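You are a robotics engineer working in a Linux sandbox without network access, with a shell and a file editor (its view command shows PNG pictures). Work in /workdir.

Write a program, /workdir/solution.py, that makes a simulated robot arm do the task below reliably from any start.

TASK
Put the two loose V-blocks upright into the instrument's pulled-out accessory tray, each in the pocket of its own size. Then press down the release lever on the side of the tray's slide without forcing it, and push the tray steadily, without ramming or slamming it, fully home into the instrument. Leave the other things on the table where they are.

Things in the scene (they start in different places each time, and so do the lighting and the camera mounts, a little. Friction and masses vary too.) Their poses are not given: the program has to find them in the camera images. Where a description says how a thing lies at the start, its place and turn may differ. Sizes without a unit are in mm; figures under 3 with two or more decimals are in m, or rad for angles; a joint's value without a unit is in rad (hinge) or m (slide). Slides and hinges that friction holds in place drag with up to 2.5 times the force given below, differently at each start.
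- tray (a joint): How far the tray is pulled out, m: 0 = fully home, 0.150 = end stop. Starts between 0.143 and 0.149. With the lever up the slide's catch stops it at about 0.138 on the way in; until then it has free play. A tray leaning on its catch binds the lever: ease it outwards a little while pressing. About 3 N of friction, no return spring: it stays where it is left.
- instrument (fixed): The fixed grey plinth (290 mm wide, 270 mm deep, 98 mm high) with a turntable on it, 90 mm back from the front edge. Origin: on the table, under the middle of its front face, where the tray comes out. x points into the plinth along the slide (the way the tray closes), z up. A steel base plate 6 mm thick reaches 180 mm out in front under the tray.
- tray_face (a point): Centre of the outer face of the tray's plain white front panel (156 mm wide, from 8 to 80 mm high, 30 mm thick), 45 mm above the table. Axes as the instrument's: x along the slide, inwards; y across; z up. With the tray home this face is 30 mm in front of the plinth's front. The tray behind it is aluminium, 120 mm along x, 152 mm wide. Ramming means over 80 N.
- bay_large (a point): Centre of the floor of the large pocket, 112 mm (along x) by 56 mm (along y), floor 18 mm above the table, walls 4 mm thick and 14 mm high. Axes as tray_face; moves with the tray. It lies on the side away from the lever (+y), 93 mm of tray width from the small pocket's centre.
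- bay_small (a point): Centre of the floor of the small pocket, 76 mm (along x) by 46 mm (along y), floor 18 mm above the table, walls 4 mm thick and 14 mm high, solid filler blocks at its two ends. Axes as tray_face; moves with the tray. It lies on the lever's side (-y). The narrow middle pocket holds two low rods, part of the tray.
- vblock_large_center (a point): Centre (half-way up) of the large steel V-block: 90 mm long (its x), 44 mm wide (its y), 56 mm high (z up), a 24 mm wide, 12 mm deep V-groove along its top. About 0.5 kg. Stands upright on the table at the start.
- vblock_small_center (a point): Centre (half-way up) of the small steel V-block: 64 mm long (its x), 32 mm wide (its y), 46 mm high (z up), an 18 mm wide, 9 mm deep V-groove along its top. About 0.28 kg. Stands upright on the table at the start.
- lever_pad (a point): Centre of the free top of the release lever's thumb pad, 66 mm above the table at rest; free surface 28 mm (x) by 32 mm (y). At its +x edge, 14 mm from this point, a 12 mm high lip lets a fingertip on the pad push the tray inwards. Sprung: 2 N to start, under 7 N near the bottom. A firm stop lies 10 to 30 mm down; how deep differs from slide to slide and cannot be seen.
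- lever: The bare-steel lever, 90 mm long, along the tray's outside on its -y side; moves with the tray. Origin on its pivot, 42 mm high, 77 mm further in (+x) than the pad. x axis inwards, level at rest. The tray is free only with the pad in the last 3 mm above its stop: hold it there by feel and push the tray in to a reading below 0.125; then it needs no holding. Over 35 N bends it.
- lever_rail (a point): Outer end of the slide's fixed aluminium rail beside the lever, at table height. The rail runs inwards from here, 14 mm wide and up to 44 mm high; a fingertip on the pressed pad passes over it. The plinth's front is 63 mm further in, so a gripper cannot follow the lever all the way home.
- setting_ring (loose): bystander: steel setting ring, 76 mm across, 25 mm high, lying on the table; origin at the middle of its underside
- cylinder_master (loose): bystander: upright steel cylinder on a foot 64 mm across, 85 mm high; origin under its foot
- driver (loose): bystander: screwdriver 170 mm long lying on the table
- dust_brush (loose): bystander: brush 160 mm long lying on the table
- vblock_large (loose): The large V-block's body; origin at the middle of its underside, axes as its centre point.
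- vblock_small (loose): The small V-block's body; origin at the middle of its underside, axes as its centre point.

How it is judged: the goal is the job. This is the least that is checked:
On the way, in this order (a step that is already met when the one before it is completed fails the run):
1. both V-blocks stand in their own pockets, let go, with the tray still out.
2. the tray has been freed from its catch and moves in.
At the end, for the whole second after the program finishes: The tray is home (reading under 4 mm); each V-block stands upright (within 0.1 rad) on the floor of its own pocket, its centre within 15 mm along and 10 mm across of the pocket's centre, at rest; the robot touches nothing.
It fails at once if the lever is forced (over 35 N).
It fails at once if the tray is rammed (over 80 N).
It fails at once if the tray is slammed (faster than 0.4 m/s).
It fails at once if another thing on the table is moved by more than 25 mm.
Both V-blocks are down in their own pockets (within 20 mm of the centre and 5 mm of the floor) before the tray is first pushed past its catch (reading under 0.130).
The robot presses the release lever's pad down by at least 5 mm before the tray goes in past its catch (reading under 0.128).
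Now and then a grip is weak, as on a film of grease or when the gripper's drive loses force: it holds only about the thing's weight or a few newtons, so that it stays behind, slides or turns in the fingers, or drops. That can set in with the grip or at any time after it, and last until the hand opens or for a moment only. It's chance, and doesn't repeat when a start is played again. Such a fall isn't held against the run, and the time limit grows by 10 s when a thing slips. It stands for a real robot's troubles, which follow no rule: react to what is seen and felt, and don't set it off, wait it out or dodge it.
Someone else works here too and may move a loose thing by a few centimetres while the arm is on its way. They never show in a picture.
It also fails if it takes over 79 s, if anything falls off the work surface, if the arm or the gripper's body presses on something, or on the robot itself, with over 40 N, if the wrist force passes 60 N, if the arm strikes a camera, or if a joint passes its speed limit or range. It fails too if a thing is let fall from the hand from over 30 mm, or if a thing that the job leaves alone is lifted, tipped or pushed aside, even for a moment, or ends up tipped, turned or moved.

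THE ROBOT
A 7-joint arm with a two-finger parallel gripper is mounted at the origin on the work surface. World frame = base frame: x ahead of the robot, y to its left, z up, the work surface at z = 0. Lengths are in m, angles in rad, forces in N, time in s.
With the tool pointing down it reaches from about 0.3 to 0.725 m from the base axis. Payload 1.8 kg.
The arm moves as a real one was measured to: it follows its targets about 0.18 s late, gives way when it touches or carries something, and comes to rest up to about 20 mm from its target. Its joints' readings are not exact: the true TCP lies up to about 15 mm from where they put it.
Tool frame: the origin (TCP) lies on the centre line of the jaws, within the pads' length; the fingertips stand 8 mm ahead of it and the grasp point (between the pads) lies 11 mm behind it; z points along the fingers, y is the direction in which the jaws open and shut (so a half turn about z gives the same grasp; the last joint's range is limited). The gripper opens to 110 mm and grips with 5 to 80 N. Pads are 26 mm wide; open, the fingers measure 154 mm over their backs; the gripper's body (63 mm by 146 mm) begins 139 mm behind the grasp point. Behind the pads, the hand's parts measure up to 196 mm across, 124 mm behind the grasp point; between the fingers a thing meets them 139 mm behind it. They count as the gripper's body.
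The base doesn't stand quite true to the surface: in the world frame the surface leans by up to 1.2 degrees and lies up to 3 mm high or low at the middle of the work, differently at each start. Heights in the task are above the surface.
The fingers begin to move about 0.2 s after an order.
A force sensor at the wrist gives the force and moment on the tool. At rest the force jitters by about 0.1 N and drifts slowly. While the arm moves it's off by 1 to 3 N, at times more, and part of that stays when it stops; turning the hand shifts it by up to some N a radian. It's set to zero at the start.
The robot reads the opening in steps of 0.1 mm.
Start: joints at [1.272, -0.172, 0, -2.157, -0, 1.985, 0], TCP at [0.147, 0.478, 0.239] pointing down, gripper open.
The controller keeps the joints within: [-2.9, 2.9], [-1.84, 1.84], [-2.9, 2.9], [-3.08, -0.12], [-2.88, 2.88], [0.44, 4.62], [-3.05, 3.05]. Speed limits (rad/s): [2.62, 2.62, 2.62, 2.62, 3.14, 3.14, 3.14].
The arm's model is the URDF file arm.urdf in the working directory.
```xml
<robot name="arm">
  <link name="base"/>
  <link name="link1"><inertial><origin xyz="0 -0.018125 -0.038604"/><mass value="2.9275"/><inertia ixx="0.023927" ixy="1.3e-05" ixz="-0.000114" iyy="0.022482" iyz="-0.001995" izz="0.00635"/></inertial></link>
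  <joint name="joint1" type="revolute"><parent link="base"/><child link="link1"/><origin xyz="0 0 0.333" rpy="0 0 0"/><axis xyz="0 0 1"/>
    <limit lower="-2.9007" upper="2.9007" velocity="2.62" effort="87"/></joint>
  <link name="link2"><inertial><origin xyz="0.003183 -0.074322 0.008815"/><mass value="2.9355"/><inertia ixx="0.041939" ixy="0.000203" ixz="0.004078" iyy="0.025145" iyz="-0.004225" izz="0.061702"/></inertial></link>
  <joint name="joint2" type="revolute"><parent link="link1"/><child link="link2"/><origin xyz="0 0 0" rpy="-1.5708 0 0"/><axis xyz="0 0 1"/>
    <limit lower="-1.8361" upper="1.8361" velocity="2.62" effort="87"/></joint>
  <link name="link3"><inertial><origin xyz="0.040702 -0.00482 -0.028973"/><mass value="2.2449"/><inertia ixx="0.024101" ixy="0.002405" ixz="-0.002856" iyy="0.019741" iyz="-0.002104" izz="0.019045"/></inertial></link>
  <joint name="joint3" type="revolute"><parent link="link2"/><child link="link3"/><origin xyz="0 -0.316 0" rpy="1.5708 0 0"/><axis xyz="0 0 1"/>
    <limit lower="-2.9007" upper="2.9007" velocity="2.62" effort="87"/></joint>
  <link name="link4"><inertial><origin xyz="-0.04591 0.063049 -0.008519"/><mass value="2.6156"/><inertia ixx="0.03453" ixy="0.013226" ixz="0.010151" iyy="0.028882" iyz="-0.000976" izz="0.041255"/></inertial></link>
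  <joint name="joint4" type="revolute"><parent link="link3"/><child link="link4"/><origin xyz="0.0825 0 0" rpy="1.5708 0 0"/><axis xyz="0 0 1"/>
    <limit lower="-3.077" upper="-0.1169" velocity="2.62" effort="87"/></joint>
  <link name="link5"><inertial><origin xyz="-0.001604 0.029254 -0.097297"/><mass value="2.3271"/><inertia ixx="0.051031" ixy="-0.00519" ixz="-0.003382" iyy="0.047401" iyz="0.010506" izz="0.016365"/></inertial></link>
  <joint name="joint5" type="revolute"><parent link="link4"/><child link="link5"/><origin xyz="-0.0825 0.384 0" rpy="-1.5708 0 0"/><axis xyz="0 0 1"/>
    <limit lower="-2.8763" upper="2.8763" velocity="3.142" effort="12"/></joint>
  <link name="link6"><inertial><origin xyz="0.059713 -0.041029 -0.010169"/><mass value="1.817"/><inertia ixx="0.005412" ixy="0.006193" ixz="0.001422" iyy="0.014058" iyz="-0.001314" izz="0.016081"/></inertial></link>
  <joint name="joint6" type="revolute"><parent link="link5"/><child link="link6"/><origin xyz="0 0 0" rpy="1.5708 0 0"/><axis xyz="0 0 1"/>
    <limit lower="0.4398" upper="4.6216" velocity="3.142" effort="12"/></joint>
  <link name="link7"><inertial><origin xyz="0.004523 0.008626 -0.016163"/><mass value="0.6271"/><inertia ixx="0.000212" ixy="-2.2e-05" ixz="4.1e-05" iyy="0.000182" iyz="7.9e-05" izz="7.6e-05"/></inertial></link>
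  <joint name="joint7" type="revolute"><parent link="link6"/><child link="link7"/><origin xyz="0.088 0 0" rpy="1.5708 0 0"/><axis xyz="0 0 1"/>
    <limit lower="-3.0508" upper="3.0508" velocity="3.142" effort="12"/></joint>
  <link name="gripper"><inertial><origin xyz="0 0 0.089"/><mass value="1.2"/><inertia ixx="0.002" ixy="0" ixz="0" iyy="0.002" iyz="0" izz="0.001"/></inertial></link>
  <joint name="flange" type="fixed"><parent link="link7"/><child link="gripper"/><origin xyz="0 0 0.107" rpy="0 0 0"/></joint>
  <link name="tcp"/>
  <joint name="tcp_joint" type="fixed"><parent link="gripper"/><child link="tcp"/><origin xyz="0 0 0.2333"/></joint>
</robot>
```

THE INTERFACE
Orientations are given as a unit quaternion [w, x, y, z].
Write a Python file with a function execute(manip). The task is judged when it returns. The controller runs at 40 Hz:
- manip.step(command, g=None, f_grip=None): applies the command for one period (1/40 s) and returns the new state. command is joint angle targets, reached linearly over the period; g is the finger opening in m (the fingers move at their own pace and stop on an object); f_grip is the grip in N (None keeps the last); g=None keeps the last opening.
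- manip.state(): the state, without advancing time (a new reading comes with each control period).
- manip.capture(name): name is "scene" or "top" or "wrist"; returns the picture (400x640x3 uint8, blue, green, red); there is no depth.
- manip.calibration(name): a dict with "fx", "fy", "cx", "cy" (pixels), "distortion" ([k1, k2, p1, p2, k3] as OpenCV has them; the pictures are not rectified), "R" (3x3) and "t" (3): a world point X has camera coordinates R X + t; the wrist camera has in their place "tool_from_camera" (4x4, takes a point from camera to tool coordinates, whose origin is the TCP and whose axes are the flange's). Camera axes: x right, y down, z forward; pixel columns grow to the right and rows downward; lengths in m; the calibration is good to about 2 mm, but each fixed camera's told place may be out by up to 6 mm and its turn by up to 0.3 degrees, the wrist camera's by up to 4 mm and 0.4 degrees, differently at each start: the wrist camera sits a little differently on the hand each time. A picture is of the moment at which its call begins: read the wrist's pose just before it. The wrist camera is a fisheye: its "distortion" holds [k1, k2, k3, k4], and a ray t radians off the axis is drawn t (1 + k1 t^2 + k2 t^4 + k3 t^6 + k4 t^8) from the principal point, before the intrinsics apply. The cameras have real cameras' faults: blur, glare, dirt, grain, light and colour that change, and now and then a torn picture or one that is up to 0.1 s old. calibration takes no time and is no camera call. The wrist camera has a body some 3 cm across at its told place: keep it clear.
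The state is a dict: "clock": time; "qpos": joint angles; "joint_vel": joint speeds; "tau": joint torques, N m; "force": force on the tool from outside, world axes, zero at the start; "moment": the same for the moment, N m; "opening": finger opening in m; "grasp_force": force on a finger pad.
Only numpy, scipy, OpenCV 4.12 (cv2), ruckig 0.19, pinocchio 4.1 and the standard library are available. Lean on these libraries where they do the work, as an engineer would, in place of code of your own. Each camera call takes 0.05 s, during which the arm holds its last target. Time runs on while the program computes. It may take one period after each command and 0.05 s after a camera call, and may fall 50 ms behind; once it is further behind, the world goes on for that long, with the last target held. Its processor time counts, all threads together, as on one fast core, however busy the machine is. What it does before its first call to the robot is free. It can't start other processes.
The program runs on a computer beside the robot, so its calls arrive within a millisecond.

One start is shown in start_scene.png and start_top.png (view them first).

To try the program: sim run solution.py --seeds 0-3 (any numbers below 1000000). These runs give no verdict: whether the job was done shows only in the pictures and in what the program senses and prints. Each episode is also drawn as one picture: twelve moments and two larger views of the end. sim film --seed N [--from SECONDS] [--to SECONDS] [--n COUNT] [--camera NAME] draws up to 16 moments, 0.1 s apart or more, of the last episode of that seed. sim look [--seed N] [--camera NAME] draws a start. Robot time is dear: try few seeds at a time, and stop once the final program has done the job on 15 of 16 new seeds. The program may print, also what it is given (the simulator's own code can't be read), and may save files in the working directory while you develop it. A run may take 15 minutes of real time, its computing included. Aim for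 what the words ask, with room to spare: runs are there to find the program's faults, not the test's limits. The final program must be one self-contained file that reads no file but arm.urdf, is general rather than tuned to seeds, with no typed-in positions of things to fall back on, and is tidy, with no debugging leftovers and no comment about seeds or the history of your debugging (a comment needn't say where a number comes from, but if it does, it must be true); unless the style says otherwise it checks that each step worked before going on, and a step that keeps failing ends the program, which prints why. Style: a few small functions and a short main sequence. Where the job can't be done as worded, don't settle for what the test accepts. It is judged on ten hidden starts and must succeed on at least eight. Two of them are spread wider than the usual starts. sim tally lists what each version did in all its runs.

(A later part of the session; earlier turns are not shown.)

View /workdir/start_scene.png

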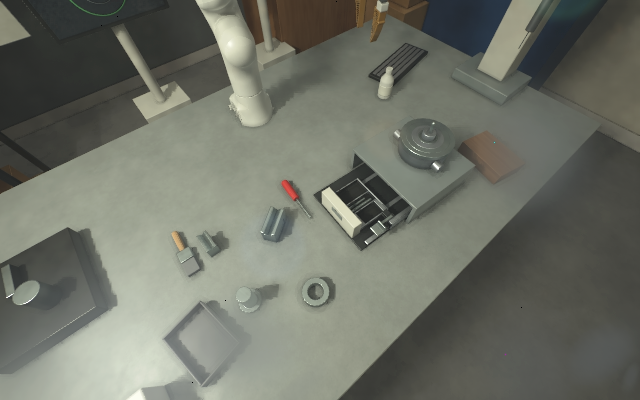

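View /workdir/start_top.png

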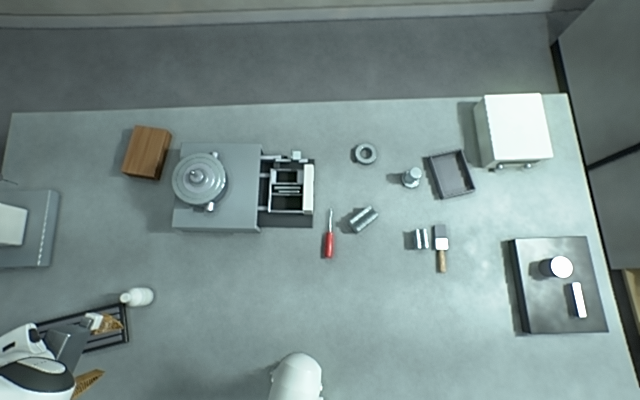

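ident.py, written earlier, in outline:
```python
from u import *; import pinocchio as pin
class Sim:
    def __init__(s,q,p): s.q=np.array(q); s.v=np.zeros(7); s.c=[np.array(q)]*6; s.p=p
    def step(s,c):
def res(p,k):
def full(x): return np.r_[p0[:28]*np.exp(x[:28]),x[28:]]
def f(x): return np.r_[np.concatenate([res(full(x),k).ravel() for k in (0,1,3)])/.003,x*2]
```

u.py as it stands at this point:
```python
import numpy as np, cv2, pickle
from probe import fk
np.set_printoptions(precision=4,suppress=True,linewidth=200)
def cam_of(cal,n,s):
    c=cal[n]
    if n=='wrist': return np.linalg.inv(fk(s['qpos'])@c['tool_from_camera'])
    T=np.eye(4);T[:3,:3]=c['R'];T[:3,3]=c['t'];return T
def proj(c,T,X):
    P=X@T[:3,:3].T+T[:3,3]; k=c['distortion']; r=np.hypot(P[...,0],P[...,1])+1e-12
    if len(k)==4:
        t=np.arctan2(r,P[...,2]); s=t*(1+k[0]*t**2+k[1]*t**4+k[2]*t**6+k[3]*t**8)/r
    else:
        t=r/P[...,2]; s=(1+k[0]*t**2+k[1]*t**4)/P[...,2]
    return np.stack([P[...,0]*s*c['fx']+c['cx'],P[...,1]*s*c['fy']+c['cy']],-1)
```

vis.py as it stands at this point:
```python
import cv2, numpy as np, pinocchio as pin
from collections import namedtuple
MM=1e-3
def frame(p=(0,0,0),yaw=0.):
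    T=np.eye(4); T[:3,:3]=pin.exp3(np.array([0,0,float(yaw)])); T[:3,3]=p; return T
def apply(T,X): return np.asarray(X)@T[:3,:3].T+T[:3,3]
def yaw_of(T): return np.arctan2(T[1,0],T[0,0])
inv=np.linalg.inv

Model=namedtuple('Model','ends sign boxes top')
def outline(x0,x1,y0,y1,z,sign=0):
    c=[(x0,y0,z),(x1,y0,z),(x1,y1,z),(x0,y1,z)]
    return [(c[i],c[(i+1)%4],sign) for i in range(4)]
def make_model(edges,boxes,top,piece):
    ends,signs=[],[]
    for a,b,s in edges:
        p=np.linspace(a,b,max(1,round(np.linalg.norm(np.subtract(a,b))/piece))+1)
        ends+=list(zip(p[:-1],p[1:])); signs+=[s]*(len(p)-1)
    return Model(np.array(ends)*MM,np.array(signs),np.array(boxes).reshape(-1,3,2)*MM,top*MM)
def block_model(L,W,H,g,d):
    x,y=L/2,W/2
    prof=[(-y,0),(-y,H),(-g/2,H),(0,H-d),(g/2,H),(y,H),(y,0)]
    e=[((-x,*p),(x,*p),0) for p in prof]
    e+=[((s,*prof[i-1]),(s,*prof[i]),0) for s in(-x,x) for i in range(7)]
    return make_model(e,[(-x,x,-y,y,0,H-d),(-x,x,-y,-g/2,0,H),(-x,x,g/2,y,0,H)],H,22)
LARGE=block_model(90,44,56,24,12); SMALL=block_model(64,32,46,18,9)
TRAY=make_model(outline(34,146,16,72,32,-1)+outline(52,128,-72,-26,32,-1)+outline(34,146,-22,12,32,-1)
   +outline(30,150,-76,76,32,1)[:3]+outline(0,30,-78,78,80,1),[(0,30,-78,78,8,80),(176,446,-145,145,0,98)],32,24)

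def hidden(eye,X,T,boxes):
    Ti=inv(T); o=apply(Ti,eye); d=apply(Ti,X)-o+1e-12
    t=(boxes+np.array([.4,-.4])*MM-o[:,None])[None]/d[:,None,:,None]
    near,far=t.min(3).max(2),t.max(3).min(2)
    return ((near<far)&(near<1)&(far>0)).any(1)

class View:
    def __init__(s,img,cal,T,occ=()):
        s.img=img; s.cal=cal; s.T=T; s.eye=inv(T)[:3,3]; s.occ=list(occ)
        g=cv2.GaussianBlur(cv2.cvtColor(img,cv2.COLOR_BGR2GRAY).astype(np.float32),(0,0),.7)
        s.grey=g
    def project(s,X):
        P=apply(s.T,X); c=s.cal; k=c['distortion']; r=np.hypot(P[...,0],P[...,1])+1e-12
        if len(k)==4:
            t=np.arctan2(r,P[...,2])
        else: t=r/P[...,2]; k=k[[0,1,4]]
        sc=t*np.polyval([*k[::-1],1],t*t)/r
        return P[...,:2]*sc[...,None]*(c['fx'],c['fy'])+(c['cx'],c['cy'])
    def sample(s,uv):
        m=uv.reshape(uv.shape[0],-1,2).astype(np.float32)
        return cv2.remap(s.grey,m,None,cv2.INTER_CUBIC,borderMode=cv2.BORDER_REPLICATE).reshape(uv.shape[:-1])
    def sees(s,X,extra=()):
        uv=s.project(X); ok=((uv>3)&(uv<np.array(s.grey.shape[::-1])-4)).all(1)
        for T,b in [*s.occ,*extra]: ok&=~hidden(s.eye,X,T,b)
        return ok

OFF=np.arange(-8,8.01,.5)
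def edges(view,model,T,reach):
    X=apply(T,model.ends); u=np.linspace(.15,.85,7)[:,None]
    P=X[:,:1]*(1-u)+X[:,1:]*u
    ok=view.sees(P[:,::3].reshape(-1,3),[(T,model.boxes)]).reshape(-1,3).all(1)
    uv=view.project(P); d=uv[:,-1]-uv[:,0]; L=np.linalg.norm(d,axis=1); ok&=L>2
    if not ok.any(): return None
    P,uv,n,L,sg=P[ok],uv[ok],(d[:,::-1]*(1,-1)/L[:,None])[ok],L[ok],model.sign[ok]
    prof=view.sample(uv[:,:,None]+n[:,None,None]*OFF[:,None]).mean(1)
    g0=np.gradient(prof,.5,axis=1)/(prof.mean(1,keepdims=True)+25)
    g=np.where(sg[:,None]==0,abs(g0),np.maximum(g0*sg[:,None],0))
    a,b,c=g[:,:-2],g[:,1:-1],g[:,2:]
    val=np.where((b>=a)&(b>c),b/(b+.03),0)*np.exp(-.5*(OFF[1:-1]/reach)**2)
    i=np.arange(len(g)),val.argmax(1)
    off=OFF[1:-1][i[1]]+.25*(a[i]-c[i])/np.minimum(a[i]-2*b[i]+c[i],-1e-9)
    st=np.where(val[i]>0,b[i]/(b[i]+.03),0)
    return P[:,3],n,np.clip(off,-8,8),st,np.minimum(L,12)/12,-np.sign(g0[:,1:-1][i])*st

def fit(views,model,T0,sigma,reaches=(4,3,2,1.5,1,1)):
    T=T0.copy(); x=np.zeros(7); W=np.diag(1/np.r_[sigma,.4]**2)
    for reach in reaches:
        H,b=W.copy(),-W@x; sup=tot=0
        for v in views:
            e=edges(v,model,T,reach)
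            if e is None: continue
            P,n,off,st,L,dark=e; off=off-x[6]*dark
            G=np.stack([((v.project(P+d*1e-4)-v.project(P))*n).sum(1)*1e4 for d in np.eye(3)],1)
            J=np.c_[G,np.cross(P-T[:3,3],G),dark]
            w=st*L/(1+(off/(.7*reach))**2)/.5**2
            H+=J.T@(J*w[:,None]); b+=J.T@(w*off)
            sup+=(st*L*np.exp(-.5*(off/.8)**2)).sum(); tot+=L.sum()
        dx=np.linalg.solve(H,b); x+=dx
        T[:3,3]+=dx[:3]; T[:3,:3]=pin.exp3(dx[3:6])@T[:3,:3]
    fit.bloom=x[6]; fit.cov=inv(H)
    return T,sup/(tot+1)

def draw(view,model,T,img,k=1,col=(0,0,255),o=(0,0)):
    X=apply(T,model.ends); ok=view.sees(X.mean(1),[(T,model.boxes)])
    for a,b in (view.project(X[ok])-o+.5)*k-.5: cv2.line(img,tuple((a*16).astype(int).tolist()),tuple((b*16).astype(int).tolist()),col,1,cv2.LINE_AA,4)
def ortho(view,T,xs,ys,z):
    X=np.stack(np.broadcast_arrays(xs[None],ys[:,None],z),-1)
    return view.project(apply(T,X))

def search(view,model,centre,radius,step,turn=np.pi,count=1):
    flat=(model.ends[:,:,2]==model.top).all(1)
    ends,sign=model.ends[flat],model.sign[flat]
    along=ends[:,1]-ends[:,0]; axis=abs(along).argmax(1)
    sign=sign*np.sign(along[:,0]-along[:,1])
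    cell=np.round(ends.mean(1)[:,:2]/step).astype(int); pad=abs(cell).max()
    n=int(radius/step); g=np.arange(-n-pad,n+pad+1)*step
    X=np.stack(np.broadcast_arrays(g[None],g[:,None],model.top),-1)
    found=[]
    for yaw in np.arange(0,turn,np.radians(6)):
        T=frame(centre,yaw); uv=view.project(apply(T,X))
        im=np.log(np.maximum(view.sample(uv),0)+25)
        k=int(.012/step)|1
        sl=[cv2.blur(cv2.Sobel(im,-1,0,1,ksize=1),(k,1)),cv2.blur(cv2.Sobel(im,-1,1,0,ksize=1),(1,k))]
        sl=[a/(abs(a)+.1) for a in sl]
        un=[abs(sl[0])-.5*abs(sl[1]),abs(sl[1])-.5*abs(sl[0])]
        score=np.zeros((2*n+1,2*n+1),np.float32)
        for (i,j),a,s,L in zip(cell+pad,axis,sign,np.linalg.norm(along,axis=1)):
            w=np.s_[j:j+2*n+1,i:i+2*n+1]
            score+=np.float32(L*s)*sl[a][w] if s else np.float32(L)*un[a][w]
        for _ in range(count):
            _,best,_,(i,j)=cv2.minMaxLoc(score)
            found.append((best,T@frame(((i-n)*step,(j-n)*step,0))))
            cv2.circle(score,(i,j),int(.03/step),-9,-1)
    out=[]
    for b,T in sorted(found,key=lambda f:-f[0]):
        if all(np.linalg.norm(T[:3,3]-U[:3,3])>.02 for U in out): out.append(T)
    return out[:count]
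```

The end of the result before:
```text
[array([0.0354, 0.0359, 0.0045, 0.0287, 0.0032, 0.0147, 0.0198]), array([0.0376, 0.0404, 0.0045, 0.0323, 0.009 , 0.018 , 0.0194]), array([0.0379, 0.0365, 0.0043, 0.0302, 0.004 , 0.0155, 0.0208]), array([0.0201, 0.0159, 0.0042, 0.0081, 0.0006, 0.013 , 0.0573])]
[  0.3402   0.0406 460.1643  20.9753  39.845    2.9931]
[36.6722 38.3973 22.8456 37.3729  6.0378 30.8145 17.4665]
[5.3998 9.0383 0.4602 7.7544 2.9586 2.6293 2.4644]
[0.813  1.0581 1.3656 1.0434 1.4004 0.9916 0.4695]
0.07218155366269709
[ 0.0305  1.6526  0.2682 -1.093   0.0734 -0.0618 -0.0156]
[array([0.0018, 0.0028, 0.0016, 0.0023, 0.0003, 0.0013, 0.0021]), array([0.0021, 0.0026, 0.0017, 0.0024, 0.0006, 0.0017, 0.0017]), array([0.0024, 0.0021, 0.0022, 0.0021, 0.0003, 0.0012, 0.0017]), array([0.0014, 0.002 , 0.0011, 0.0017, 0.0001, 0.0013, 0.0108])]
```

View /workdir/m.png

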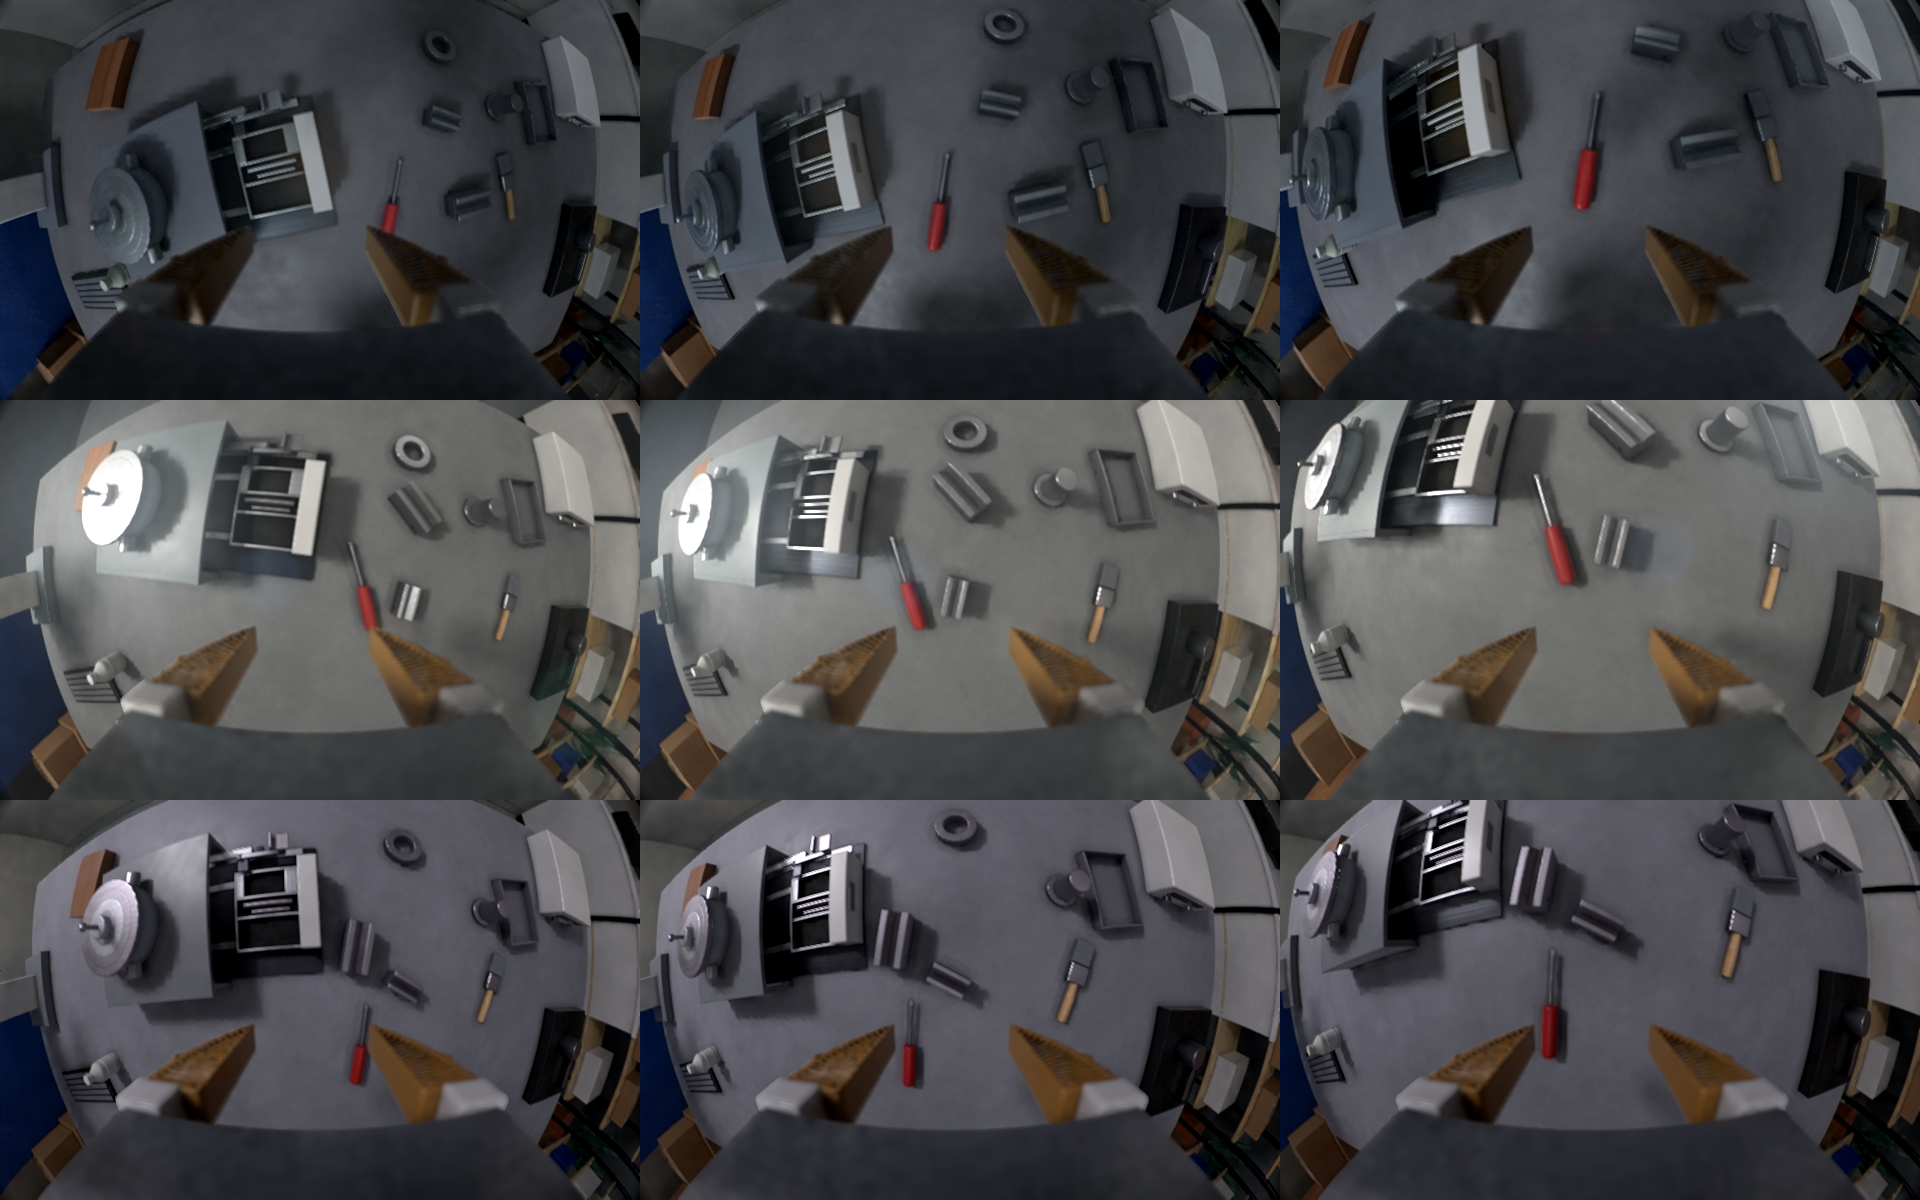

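```bash
cd /workdir; cat > tune.py <<'E'
from ident import *; from vis import *
exec(open('arm.py').read())
P=np.load('p.npy')
class Fake:
    def __init__(s,p): s.s=Sim([1.272,-.172,0,-2.157,0,1.985,0],p); s.t=0
    def state(s): return dict(qpos=s.s.q.copy(),clock=s.t,joint_vel=s.s.v.copy())
    def step(s,c,*a): s.s.step(c); s.t+=DT; return s.state()
KX=np.repeat([460.,21],3); KQ=np.array([37,38,23,37,6,31,17.]); FR=np.array([.8,1.05,0,1.05,0,1,.47])
class A2(Arm):
    def step(s,goal,hold=1.):
        fr,e0,v0,ki,lead,n,gate,emax=s.P
        if not hasattr(s,'pq'): s.pq=deque([s.q]*12,12); s.b=np.zeros(7)
        s.goal=np.array(goal); T=tool(goal)
        q=s.q.copy(); free=[0,1,3,4,5,6]
        for _ in range(2):
            J=pin.computeFrameJacobian(s.model,s.data,q,s.tcp,pin.LOCAL_WORLD_ALIGNED)[:,free]
            q[free]+=np.linalg.solve(J.T@J+1e-4*np.eye(6),J.T@gap(T,s.fk(q)))
        v=(q-s.q)/DT; s.q=q; s.pq.append(q)
        J=pin.computeFrameJacobian(s.model,s.data,q,L7,pin.LOCAL_WORLD_ALIGNED)
        K=J.T@(KX[:,None]*J)+np.diag(KQ)
        Jt=pin.computeFrameJacobian(s.model,s.data,q,s.tcp,pin.LOCAL_WORLD_ALIGNED)[:,free]
        e=np.zeros(7); e[free]=np.linalg.solve(Jt,gap(s.fk(s.pq[-int(n)]),s.pose()))
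        sp=abs(s.pq[-1]-s.pq[0]).max()/(11*DT)
        s.b+=ki*DT*np.clip(e,-emax,emax)/(1+(sp/gate)**2)
        c=q+lead*v+s.b+np.linalg.solve(K,fr*FR*np.tanh(v/v0+e/e0))
        s.state=s.manip.step(c)
def trial(par,fs,delay,gb,show=False):
    p=P.copy(); p[20:27]*=fs; p[27]+=delay; p[28:]+=gb*np.array([0,1,0,-1,0,0,0])
    a=A2(Fake(p)); a.P=par; E=[]
    for g,sp in [((.42,0,.25,0),.45),((.45,-.2,.12,.7),.45),((.455,-.205,.06,.75),.2),((.455,-.205,.03,.75),.08),((.455,-.205,.14,.75),.2),((.55,.05,.14,1.5),.4),((.55,.05,.07,1.5),.15),((.548,.053,.07,1.53),.15),((.548,.053,.04,1.53),.05),((.68,.0,.1,1.5),.3)]:
        a.move(g,sp); r=[]
        for i in range(26):
            a.step(g); e=gap(tool(g),a.pose()); r.append(np.linalg.norm(e*(1,1,1,.05,.05,.05))*1e3)
        if show: print(np.round(r[::4],1))
        E.append(np.mean(r[10:])+.2*np.mean(r[4:10]))
    return np.mean(E)
def cost(par): return np.mean([trial(par,*c) for c in[(1,0,0),(.8,.01,1),(1.25,0,-.5)]])
if __name__=='__main__':
    from multiprocessing import Pool
    Q=Pool(4); rng=np.random.default_rng(0); x=np.array([.8,.003,.03,2,.05,8,.1,.01]); best=cost(x); print(best)
    for it in range(25):
        C=x*np.exp(rng.normal(size=(12,8))*.3*(rng.random((12,8))<.5)); C[:,5]=np.clip(C[:,5],1,12); C[:,0]=np.minimum(C[:,0],.9); R=Q.map(cost,C)
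        if min(R)<best: best=min(R); x=C[np.argmin(R)]; print(round(best,2),x)
    for c in[(1,0,0),(.8,.01,1),(1.25,0,-.5)]: print(trial(x,*c,True))
E
time OMP_NUM_THREADS=1 python3 tune.py
```

```bash
cd /workdir; cat > t3.py <<'E'
from u import *; from vis import *; import time,sys
cv2.setNumThreads(1)
rows=[]
for k in range(3):
    o=pickle.load(open(f'd/s{k}.pkl','rb')); V=[View(*s[1:]) for s in o['shots']]; row=[]
    for i in (0,2,3,5):
        v=V[i]; im=cv2.convertScaleAbs(v.img,alpha=120/v.img.mean()); im=cv2.resize(im,None,fx=2,fy=2,interpolation=cv2.INTER_CUBIC)
        for m,col in((LARGE,(0,0,255)),(SMALL,(0,255,0))):
            t=time.time(); C=search(v,m,(.5,o['T'][1,3]-.25,0),.22,.002,np.pi,6); t1=time.time()-t
            R=[fit([v],m,T,[.02,.02,.008,1e-3,1e-3,.1],(2,1.5,1,1)) for T in C]
            print(k,i,round(t1,2),round(time.time()-t,2),*[f'({T[0,3]*1e3:.0f},{T[1,3]*1e3:.0f},{T[2,3]*1e3:.0f},{np.degrees(yaw_of(T)):.0f}) {s:.2f}|' for T,s in R])
            draw(v,m,max(R,key=lambda r:r[1])[0],im,2,col)
        row.append(im[50:550,560:1060])
    rows.append(np.hstack(row))
cv2.imwrite('m.png',np.vstack(rows))
E
python3 t3.py
```

View /workdir/m.png

```text
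2.6662583526474406
2.39 [0.9    0.003  0.0334 2.     0.0499 9.7414 0.0679 0.01  ]
2.37 [0.9    0.003  0.0334 2.     0.0496 9.8434 0.0679 0.0068]
2.36 [0.9    0.003  0.0334 1.6996 0.0621 9.8434 0.0679 0.0068]
2.33 [0.9    0.0021 0.0334 1.6996 0.0531 9.8434 0.1023 0.0068]
2.33 [0.9    0.0021 0.0334 1.6996 0.0475 9.8434 0.1023 0.0068]
2.28 [0.9    0.0021 0.0311 2.0151 0.0475 9.8434 0.1285 0.0061]
2.27 [0.9    0.0021 0.0311 2.0151 0.0475 9.8434 0.1421 0.0061]
2.27 [0.9    0.0021 0.0311 1.8108 0.0475 9.8434 0.1421 0.0061]
2.27 [0.9    0.0024 0.0311 1.8108 0.0609 9.8434 0.1647 0.0061]
2.27 [0.9    0.0024 0.0316 1.8108 0.0609 9.8434 0.1647 0.0061]
[6.6 6.4 5.3 4.4 3.6 3.1 2.7]
[11.1  5.9  3.   1.9  1.9  2.   1.8]
[7.7 6.8 2.9 0.7 1.3 1.5 1.5]
[3.8 2.9 0.9 1.  1.3 1.2 1.2]
[4.3 3.  1.5 0.5 0.8 1.2 1. ]
[7.8 6.1 3.3 1.4 0.8 0.7 0.7]
[5.  4.2 1.4 1.  1.2 1.1 1. ]
[0.9 1.  0.7 0.5 0.5 0.6 0.6]
[2.3 2.3 1.8 1.5 1.5 1.5 1.4]
[10.2  5.9  2.9  2.3  1.6  0.7  0.7]
2.0545432463646924
[9.4 9.5 7.9 6.6 5.6 4.9 4.4]
[14.4  8.6  4.9  3.2  2.1  1.2  0.7]
[7.4 8.4 4.1 1.7 1.5 2.2 2. ]
[3.3 3.9 0.8 1.3 1.4 1.2 1. ]
[3.4 3.7 2.3 1.5 0.8 1.2 1.1]
[8.7 6.9 3.4 0.9 0.6 0.9 0.8]
[4.6 4.4 1.4 0.8 1.5 1.5 1.4]
[1.4 1.5 1.1 0.9 0.9 0.9 0.9]
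[1.8 2.4 1.8 1.3 1.2 1.2 1.2]
[11.9  8.   3.   0.8  0.7  1.5  1.9]
2.5339017595994013
[5.5 5.1 4.6 4.  3.3 2.7 2.3]
[10.2  4.8  2.2  1.6  1.9  1.9  1.9]
[7.4 6.4 3.3 1.5 1.1 1.4 1.3]
[5.4 2.5 1.  0.6 1.  1.1 1.1]
[4.8 4.  2.  1.1 0.9 1.1 1.1]
[6.3 5.3 3.3 2.  1.7 1.4 1.2]
[4.1 4.4 2.5 1.7 1.3 1.1 1.1]
[1.7 1.  0.8 0.6 0.5 0.4 0.3]
[2.6 2.  1.6 1.4 1.4 1.4 1.4]
[9.3 4.4 2.6 3.4 3.2 2.8 2.5]
2.214746317966777

real	0m43.388s
user	2m47.329s
sys	0m0.186s
```

```text
0 0 0.17 0.19 (406,-290,-2,102) 0.54| (561,-205,-0,79) 0.48| (556,-230,-0,81) 0.53| (405,-426,1,18) 0.41| (444,-402,0,18) 0.46| (400,-264,-1,103) 0.43|
0 0 0.15 0.17 (565,-219,-0,79) 0.60| (409,-280,-0,102) 0.46| (394,-427,0,18) 0.48| (410,-303,0,115) 0.39| (386,-276,-1,109) 0.32| (348,-122,0,169) 0.43|
0 2 0.2 0.24 (414,-311,3,103) 0.46| (447,-305,-1,102) 0.33| (574,-222,-1,82) 0.39| (419,-282,1,96) 0.30| (294,-121,-2,29) 0.32| (444,-280,1,113) 0.27|
0 2 0.19 0.22 (578,-237,5,80) 0.56| (415,-300,2,102) 0.36| (480,71,-2,140) 0.46| (420,-329,3,101) 0.36| (415,-430,1,22) 0.44| (446,-404,-4,27) 0.32|
0 3 0.2 0.24 (408,-310,-0,103) 0.49| (440,-300,-0,103) 0.41| (400,-275,1,104) 0.35| (562,-244,-5,81) 0.46| (279,-297,-1,29) 0.54| (516,-38,4,12) 0.23|
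0 3 0.18 0.21 (569,-235,3,81) 0.55| (409,-291,2,101) 0.34| (415,-320,4,103) 0.29| (371,-137,-1,173) 0.39| (440,-292,-2,104) 0.36| (412,-439,-1,23) 0.31|
0 5 0.2 0.24 (409,-303,0,101) 0.35| (442,-299,-1,103) 0.43| (565,-245,-5,80) 0.39| (570,-223,-9,81) 0.39| (434,-268,0,105) 0.37| (517,-36,-1,11) 0.20|
0 5 0.19 0.22 (573,-233,2,81) 0.54| (432,-292,1,103) 0.39| (365,-131,-7,172) 0.31| (394,-137,-12,174) 0.30| (416,-321,3,102) 0.31| (417,-430,-1,21) 0.35|
1 0 0.17 0.19 (594,-220,-1,40) 0.57| (378,-476,0,166) 0.35| (432,-201,-1,167) 0.52| (616,-202,-1,39) 0.43| (343,-470,0,173) 0.37| (405,-195,-1,168) 0.50|
1 0 0.15 0.17 (424,-206,-1,167) 0.57| (591,-232,-0,41) 0.45| (589,-203,-0,38) 0.41| (358,-480,0,168) 0.32| (475,-115,-1,16) 0.52| (399,-143,-0,17) 0.41|
1 2 0.2 0.23 (589,-236,-1,40) 0.58| (568,-210,-1,40) 0.44| (414,-224,-6,168) 0.42| (406,-191,3,167) 0.32| (401,-136,-1,20) 0.28| (613,-216,-1,39) 0.42|
1 2 0.18 0.21 (410,-229,-2,169) 0.45| (418,-198,-3,168) 0.40| (584,-207,-0,40) 0.42| (576,-240,6,40) 0.32| (605,-235,0,40) 0.34| (367,-477,0,167) 0.38|
1 3 0.2 0.23 (582,-232,-2,40) 0.55| (396,-210,6,166) 0.47| (639,-475,-1,12) 0.40| (381,-483,-7,172) 0.33| (592,-73,-0,-2) 0.24| (611,-496,-8,11) 0.31|
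1 3 0.18 0.21 (406,-219,-1,168) 0.58| (565,-231,-4,40) 0.36| (589,-219,3,42) 0.28| (363,-482,2,169) 0.35| (385,-167,-4,12) 0.22| (587,-254,-2,43) 0.27|
1 5 0.19 0.22 (601,-238,-1,40) 0.52| (572,-249,-6,40) 0.32| (408,-209,1,164) 0.24| (623,-220,-3,39) 0.36| (418,-187,-7,13) 0.19| (617,-74,3,-0) 0.20|
1 5 0.18 0.21 (409,-217,1,168) 0.57| (581,-236,4,41) 0.23| (606,-225,6,41) 0.32| (406,-186,-1,16) 0.25| (604,-263,-9,40) 0.32| (410,-159,-5,18) 0.27|
2 0 0.16 0.18 (530,-169,-1,170) 0.60| (436,-246,-1,60) 0.55| (412,-456,-1,160) 0.39| (448,-224,-1,62) 0.50| (506,-165,-1,172) 0.47| (650,-485,0,11) 0.40|
2 0 0.15 0.17 (541,-175,-1,170) 0.47| (447,-238,0,60) 0.56| (525,-172,-1,172) 0.45| (408,-450,-0,161) 0.41| (638,-498,0,7) 0.40| (695,-522,-0,95) 0.33|
2 2 0.17 0.21 (520,-157,-3,171) 0.56| (516,-111,2,172) 0.40| (443,-256,-6,63) 0.41| (572,-113,7,2) 0.34| (547,-149,-0,172) 0.37| (453,-234,-7,64) 0.36|
2 2 0.15 0.18 (507,-149,0,175) 0.39| (535,-152,-1,173) 0.43| (452,-247,0,64) 0.49| (420,-440,3,160) 0.39| (310,-162,-1,173) 0.29| (702,-534,-1,96) 0.28|
2 3 0.17 0.21 (512,-154,-3,171) 0.70| (518,-122,-1,170) 0.41| (543,-159,-4,170) 0.44| (483,-149,-5,171) 0.52| (548,-129,6,170) 0.42| (423,-446,-0,164) 0.41|
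2 3 0.15 0.18 (444,-246,-2,63) 0.61| (526,-151,3,171) 0.56| (412,-451,2,164) 0.40| (496,-156,2,174) 0.27| (507,-123,-2,173) 0.33| (597,-93,-5,10) 0.30|
2 5 0.17 0.21 (514,-153,-2,172) 0.69| (518,-122,5,172) 0.35| (550,-126,1,173) 0.30| (541,-157,-3,171) 0.47| (482,-148,-4,172) 0.43| (509,-186,-5,172) 0.43|
2 5 0.16 0.19 (447,-245,-1,63) 0.62| (528,-152,9,172) 0.57| (501,-148,10,172) 0.53| (422,-441,6,164) 0.44| (496,-176,-10,172) 0.47| (542,-119,-1,5) 0.36|
```

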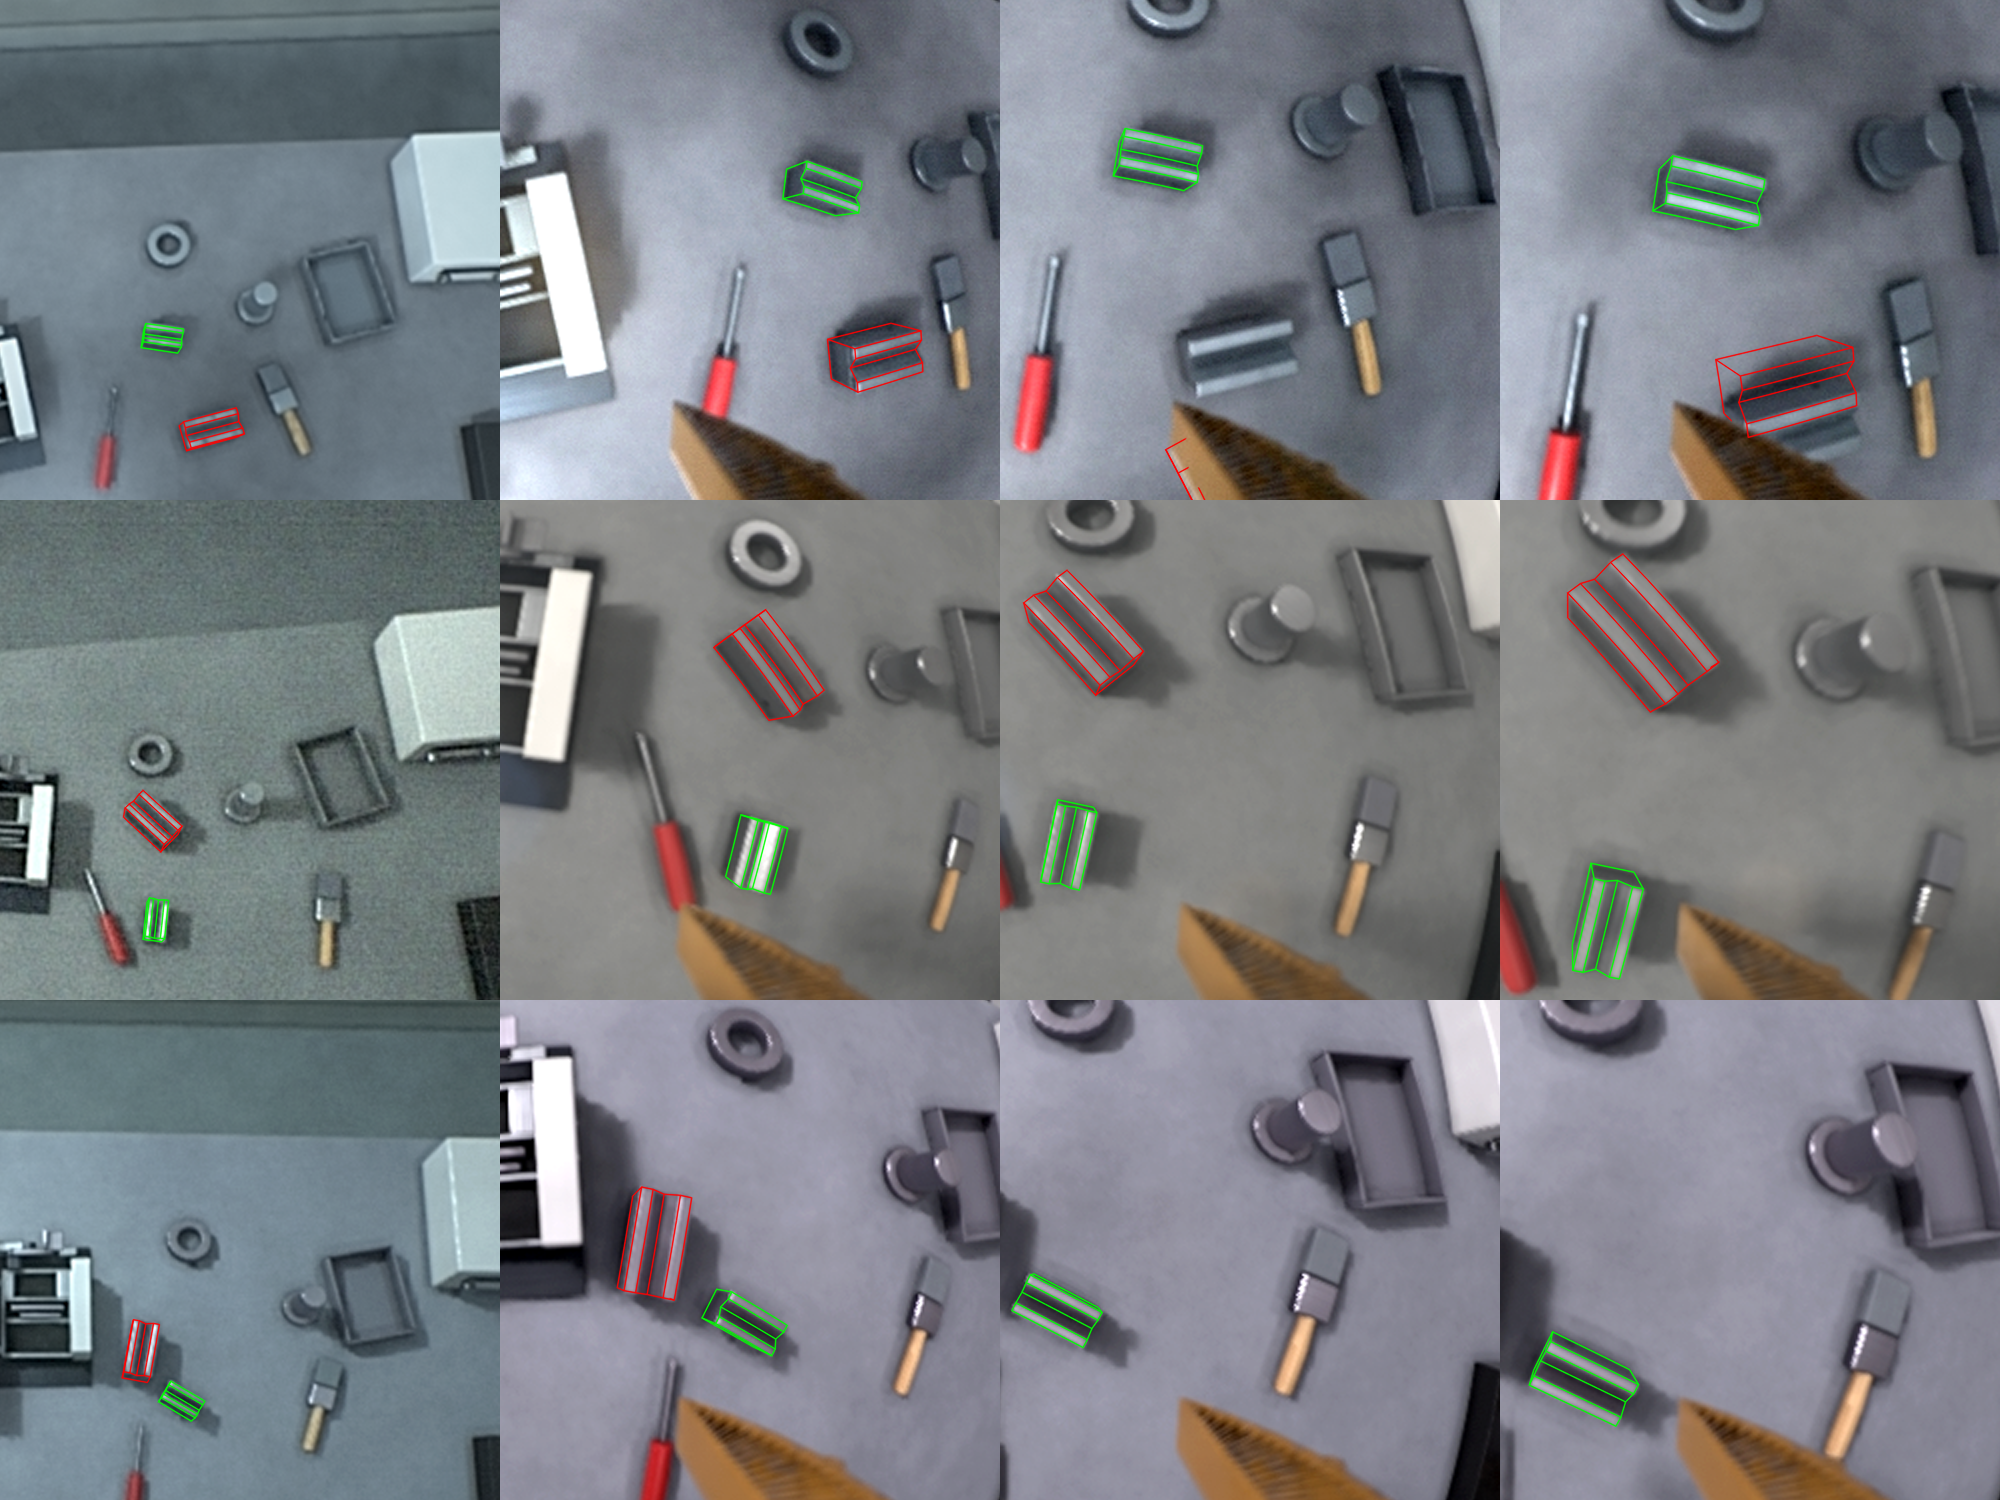

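```bash
cd /workdir; python3 - <<'E'
s=open('vis.py').read()
a=s.index("    prof=[(-y,0)"); b=s.index("    return make_model(e,[(-x")
s=s[:a]+"""    e=outline(-x,x,-y,-g/2,H,1)+outline(-x,x,g/2,y,H,1)+outline(-x,x,-y,y,0)+[((-x,0,H-d),(x,0,H-d),0)]
    for u in(-x,x):
        for s in(-1,1): e+=[((u,s*y,0),(u,s*y,H),0),((u,0,H-d),(u,s*g/2,H),0)]
"""+s[b:]
a=s.index("        un=[abs"); b=s.index("        for _ in range(count)")
s=s[:a]+"""        score=sum(np.float32(s)*sl[a][j:j+2*n+1,i:i+2*n+1] for (i,j),a,s in zip(cell+pad,axis,sign))/len(sign)
"""+s[b:]
s=s.replace("for U in out): out.append(T)","for U,_ in out): out.append((T,b))")
s=s.replace("im=np.log(np.maximum(view.sample(uv),0)+25)","im=np.log(np.maximum(view.sample(uv),0)+10)")
s=s.replace("sl=[a/(abs(a)+.1) for a in sl]","sl=[a/(abs(a)+GK*step) for a in sl]").replace("MM=1e-3","MM=1e-3;GK=50")
open('vis.py','w').write(s)
s=open('t3.py').read()
s=s.replace("R=[fit([v],m,T,[.02,.02,.008,1e-3,1e-3,.1],(2,1.5,1,1)) for T in C]","R=[(*fit([v],m,T,[.02,.02,.008,1e-3,1e-3,.1],(2,1.5,1,1)),b) for T,b in C]").replace("{s:.2f}|' for T,s in R","{b:.2f} {s:.2f}|' for T,s,b in R").replace("max(R,key=lambda r:r[1])[0]","R[0][0]").replace("np.pi,6)","np.pi,3)").replace("(0,2,3,5)","(0,1,2,3,5)").replace("range(3)","range(4)")
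open('t3.py','w').write(s)
E
python3 t3.py
```

```text
0 0 0.16 0.17 (405,-285,-1,103) 0.68 0.59| (412,-319,-1,102) 0.41 0.43| (481,51,-1,142) 0.37 0.20|
0 0 0.15 0.16 (565,-219,-0,79) 0.65 0.60| (464,-404,0,18) 0.39 0.45| (568,-204,0,81) 0.38 0.45|
0 1 0.16 0.17 (412,-298,-0,102) 0.66 0.64| (405,-267,-1,102) 0.40 0.41| (417,-320,-1,102) 0.39 0.42|
0 1 0.15 0.16 (575,-232,1,79) 0.76 0.65| (569,-258,0,75) 0.40 0.39| (436,-305,-0,102) 0.39 0.35|
0 2 0.21 0.23 (414,-311,3,103) 0.59 0.46| (495,63,-1,138) 0.49 0.30| (410,-286,3,99) 0.40 0.29|
0 2 0.2 0.22 (578,-237,5,80) 0.64 0.56| (575,-264,2,87) 0.40 0.32| (583,-209,1,83) 0.36 0.32|
0 3 0.2 0.22 (408,-305,5,103) 0.72 0.52| (400,-273,2,103) 0.48 0.36| (484,59,-4,139) 0.45 0.21|
0 3 0.19 0.21 (569,-235,3,81) 0.74 0.55| (373,-301,1,100) 0.40 0.29| (572,-206,2,87) 0.38 0.29|
0 5 0.2 0.22 (410,-310,0,103) 0.50 0.42| (419,-334,6,102) 0.46 0.28| (489,62,-5,138) 0.45 0.17|
0 5 0.18 0.2 (573,-233,2,81) 0.79 0.55| (578,-202,-0,83) 0.44 0.31| (573,-259,-5,92) 0.43 0.19|
1 0 0.17 0.19 (594,-220,-1,40) 0.63 0.57| (616,-202,-1,38) 0.43 0.42| (613,-243,-0,40) 0.41 0.41|
1 0 0.18 0.19 (417,-205,-0,167) 0.77 0.57| (393,-194,-0,153) 0.46 0.43| (467,-126,-0,14) 0.45 0.51|
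1 1 0.17 0.18 (589,-219,-1,39) 0.60 0.61| (604,-10,-1,114) 0.44 0.35| (571,-235,-1,41) 0.41 0.42|
1 1 0.15 0.17 (413,-203,-0,167) 0.51 0.57| (507,4,-0,43) 0.38 0.34| (643,-32,0,107) 0.37 0.35|
1 2 0.21 0.23 (589,-235,-1,40) 0.59 0.58| (613,-216,-2,39) 0.38 0.41| (569,-210,-3,40) 0.36 0.42|
1 2 0.19 0.21 (411,-222,-5,169) 0.67 0.53| (472,-109,-1,17) 0.38 0.28| (376,-213,-0,167) 0.38 0.34|
1 3 0.22 0.24 (582,-231,-2,40) 0.65 0.53| (588,4,-8,122) 0.41 0.20| (554,-255,-2,40) 0.40 0.40|
1 3 0.19 0.21 (406,-219,-1,168) 0.72 0.58| (478,-141,-2,15) 0.43 0.21| (433,-222,-1,-1) 0.41 0.25|
1 5 0.21 0.23 (601,-238,-1,40) 0.69 0.52| (578,-257,-0,40) 0.39 0.35| (578,-213,-1,40) 0.39 0.24|
1 5 0.19 0.21 (409,-217,1,168) 0.73 0.57| (487,-137,-6,17) 0.39 0.24| (383,-212,-0,166) 0.38 0.30|
2 0 0.16 0.17 (530,-169,-1,170) 0.72 0.60| (560,-174,-2,171) 0.45 0.43| (497,-164,-1,172) 0.43 0.40|
2 0 0.15 0.16 (447,-238,0,60) 0.65 0.56| (650,-509,-0,8) 0.41 0.39| (528,-171,1,168) 0.41 0.37|
2 1 0.17 0.18 (532,-168,-2,170) 0.64 0.59| (564,-174,0,172) 0.41 0.41| (509,-165,-1,170) 0.40 0.38|
2 1 0.15 0.16 (452,-237,-1,62) 0.41 0.58| (427,-461,-0,163) 0.39 0.39| (532,-53,-0,130) 0.35 0.16|
2 2 0.18 0.2 (520,-157,-1,171) 0.70 0.54| (522,-123,-3,172) 0.50 0.38| (489,-151,-1,169) 0.44 0.38|
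2 2 0.16 0.17 (452,-247,-3,63) 0.60 0.50| (507,-148,-4,171) 0.38 0.40| (539,-127,-1,167) 0.36 0.29|
2 3 0.18 0.2 (512,-154,-3,171) 0.80 0.70| (504,-190,6,171) 0.53 0.45| (482,-149,-6,171) 0.50 0.50|
2 3 0.16 0.18 (444,-246,-2,63) 0.80 0.61| (460,-216,-2,62) 0.48 0.38| (409,-460,4,163) 0.42 0.34|
2 5 0.18 0.2 (514,-153,-2,172) 0.74 0.69| (486,-149,-2,171) 0.52 0.44| (508,-186,-4,172) 0.49 0.42|
2 5 0.16 0.18 (447,-245,-1,63) 0.78 0.62| (459,-219,-4,65) 0.43 0.38| (424,-435,2,164) 0.42 0.26|
3 0 0.16 0.17 (459,-282,-2,166) 0.72 0.56| (466,-249,0,166) 0.46 0.41| (490,-290,-1,165) 0.45 0.40|
3 0 0.15 0.16 (631,-146,0,12) 0.67 0.55| (452,-252,-0,167) 0.43 0.39| (550,-9,0,126) 0.43 0.32|
3 1 0.16 0.17 (457,-282,-1,167) 0.74 0.62| (484,-289,-3,167) 0.45 0.44| (427,-275,-2,166) 0.45 0.47|
3 1 0.15 0.16 (633,-144,-0,12) 0.63 0.62| (477,-257,-0,166) 0.40 0.27| (601,-47,-0,118) 0.38 0.31|
3 2 0.18 0.19 (571,-26,-1,24) 0.36 0.22| (550,-35,-0,36) 0.34 0.17| (535,-45,-2,49) 0.31 0.23|
3 2 0.16 0.18 (639,-151,1,14) 0.51 0.40| (558,-27,-3,33) 0.39 0.27| (469,-25,-4,48) 0.31 0.25|
3 3 0.18 0.19 (464,-291,0,167) 0.49 0.15| (584,-25,-1,121) 0.40 0.15| (471,-259,3,170) 0.35 0.08|
3 3 0.16 0.18 (630,-152,2,11) 0.44 0.24| (593,-39,-4,25) 0.35 0.16| (462,-28,-3,47) 0.31 0.21|
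3 5 0.18 0.2 (466,-290,2,168) 0.63 0.49| (490,-295,3,170) 0.46 0.26| (470,-258,-4,168) 0.44 0.28|
3 5 0.17 0.19 (631,-151,1,17) 0.51 0.21| (452,-262,-4,167) 0.41 0.24| (469,-323,9,168) 0.39 0.30|
```

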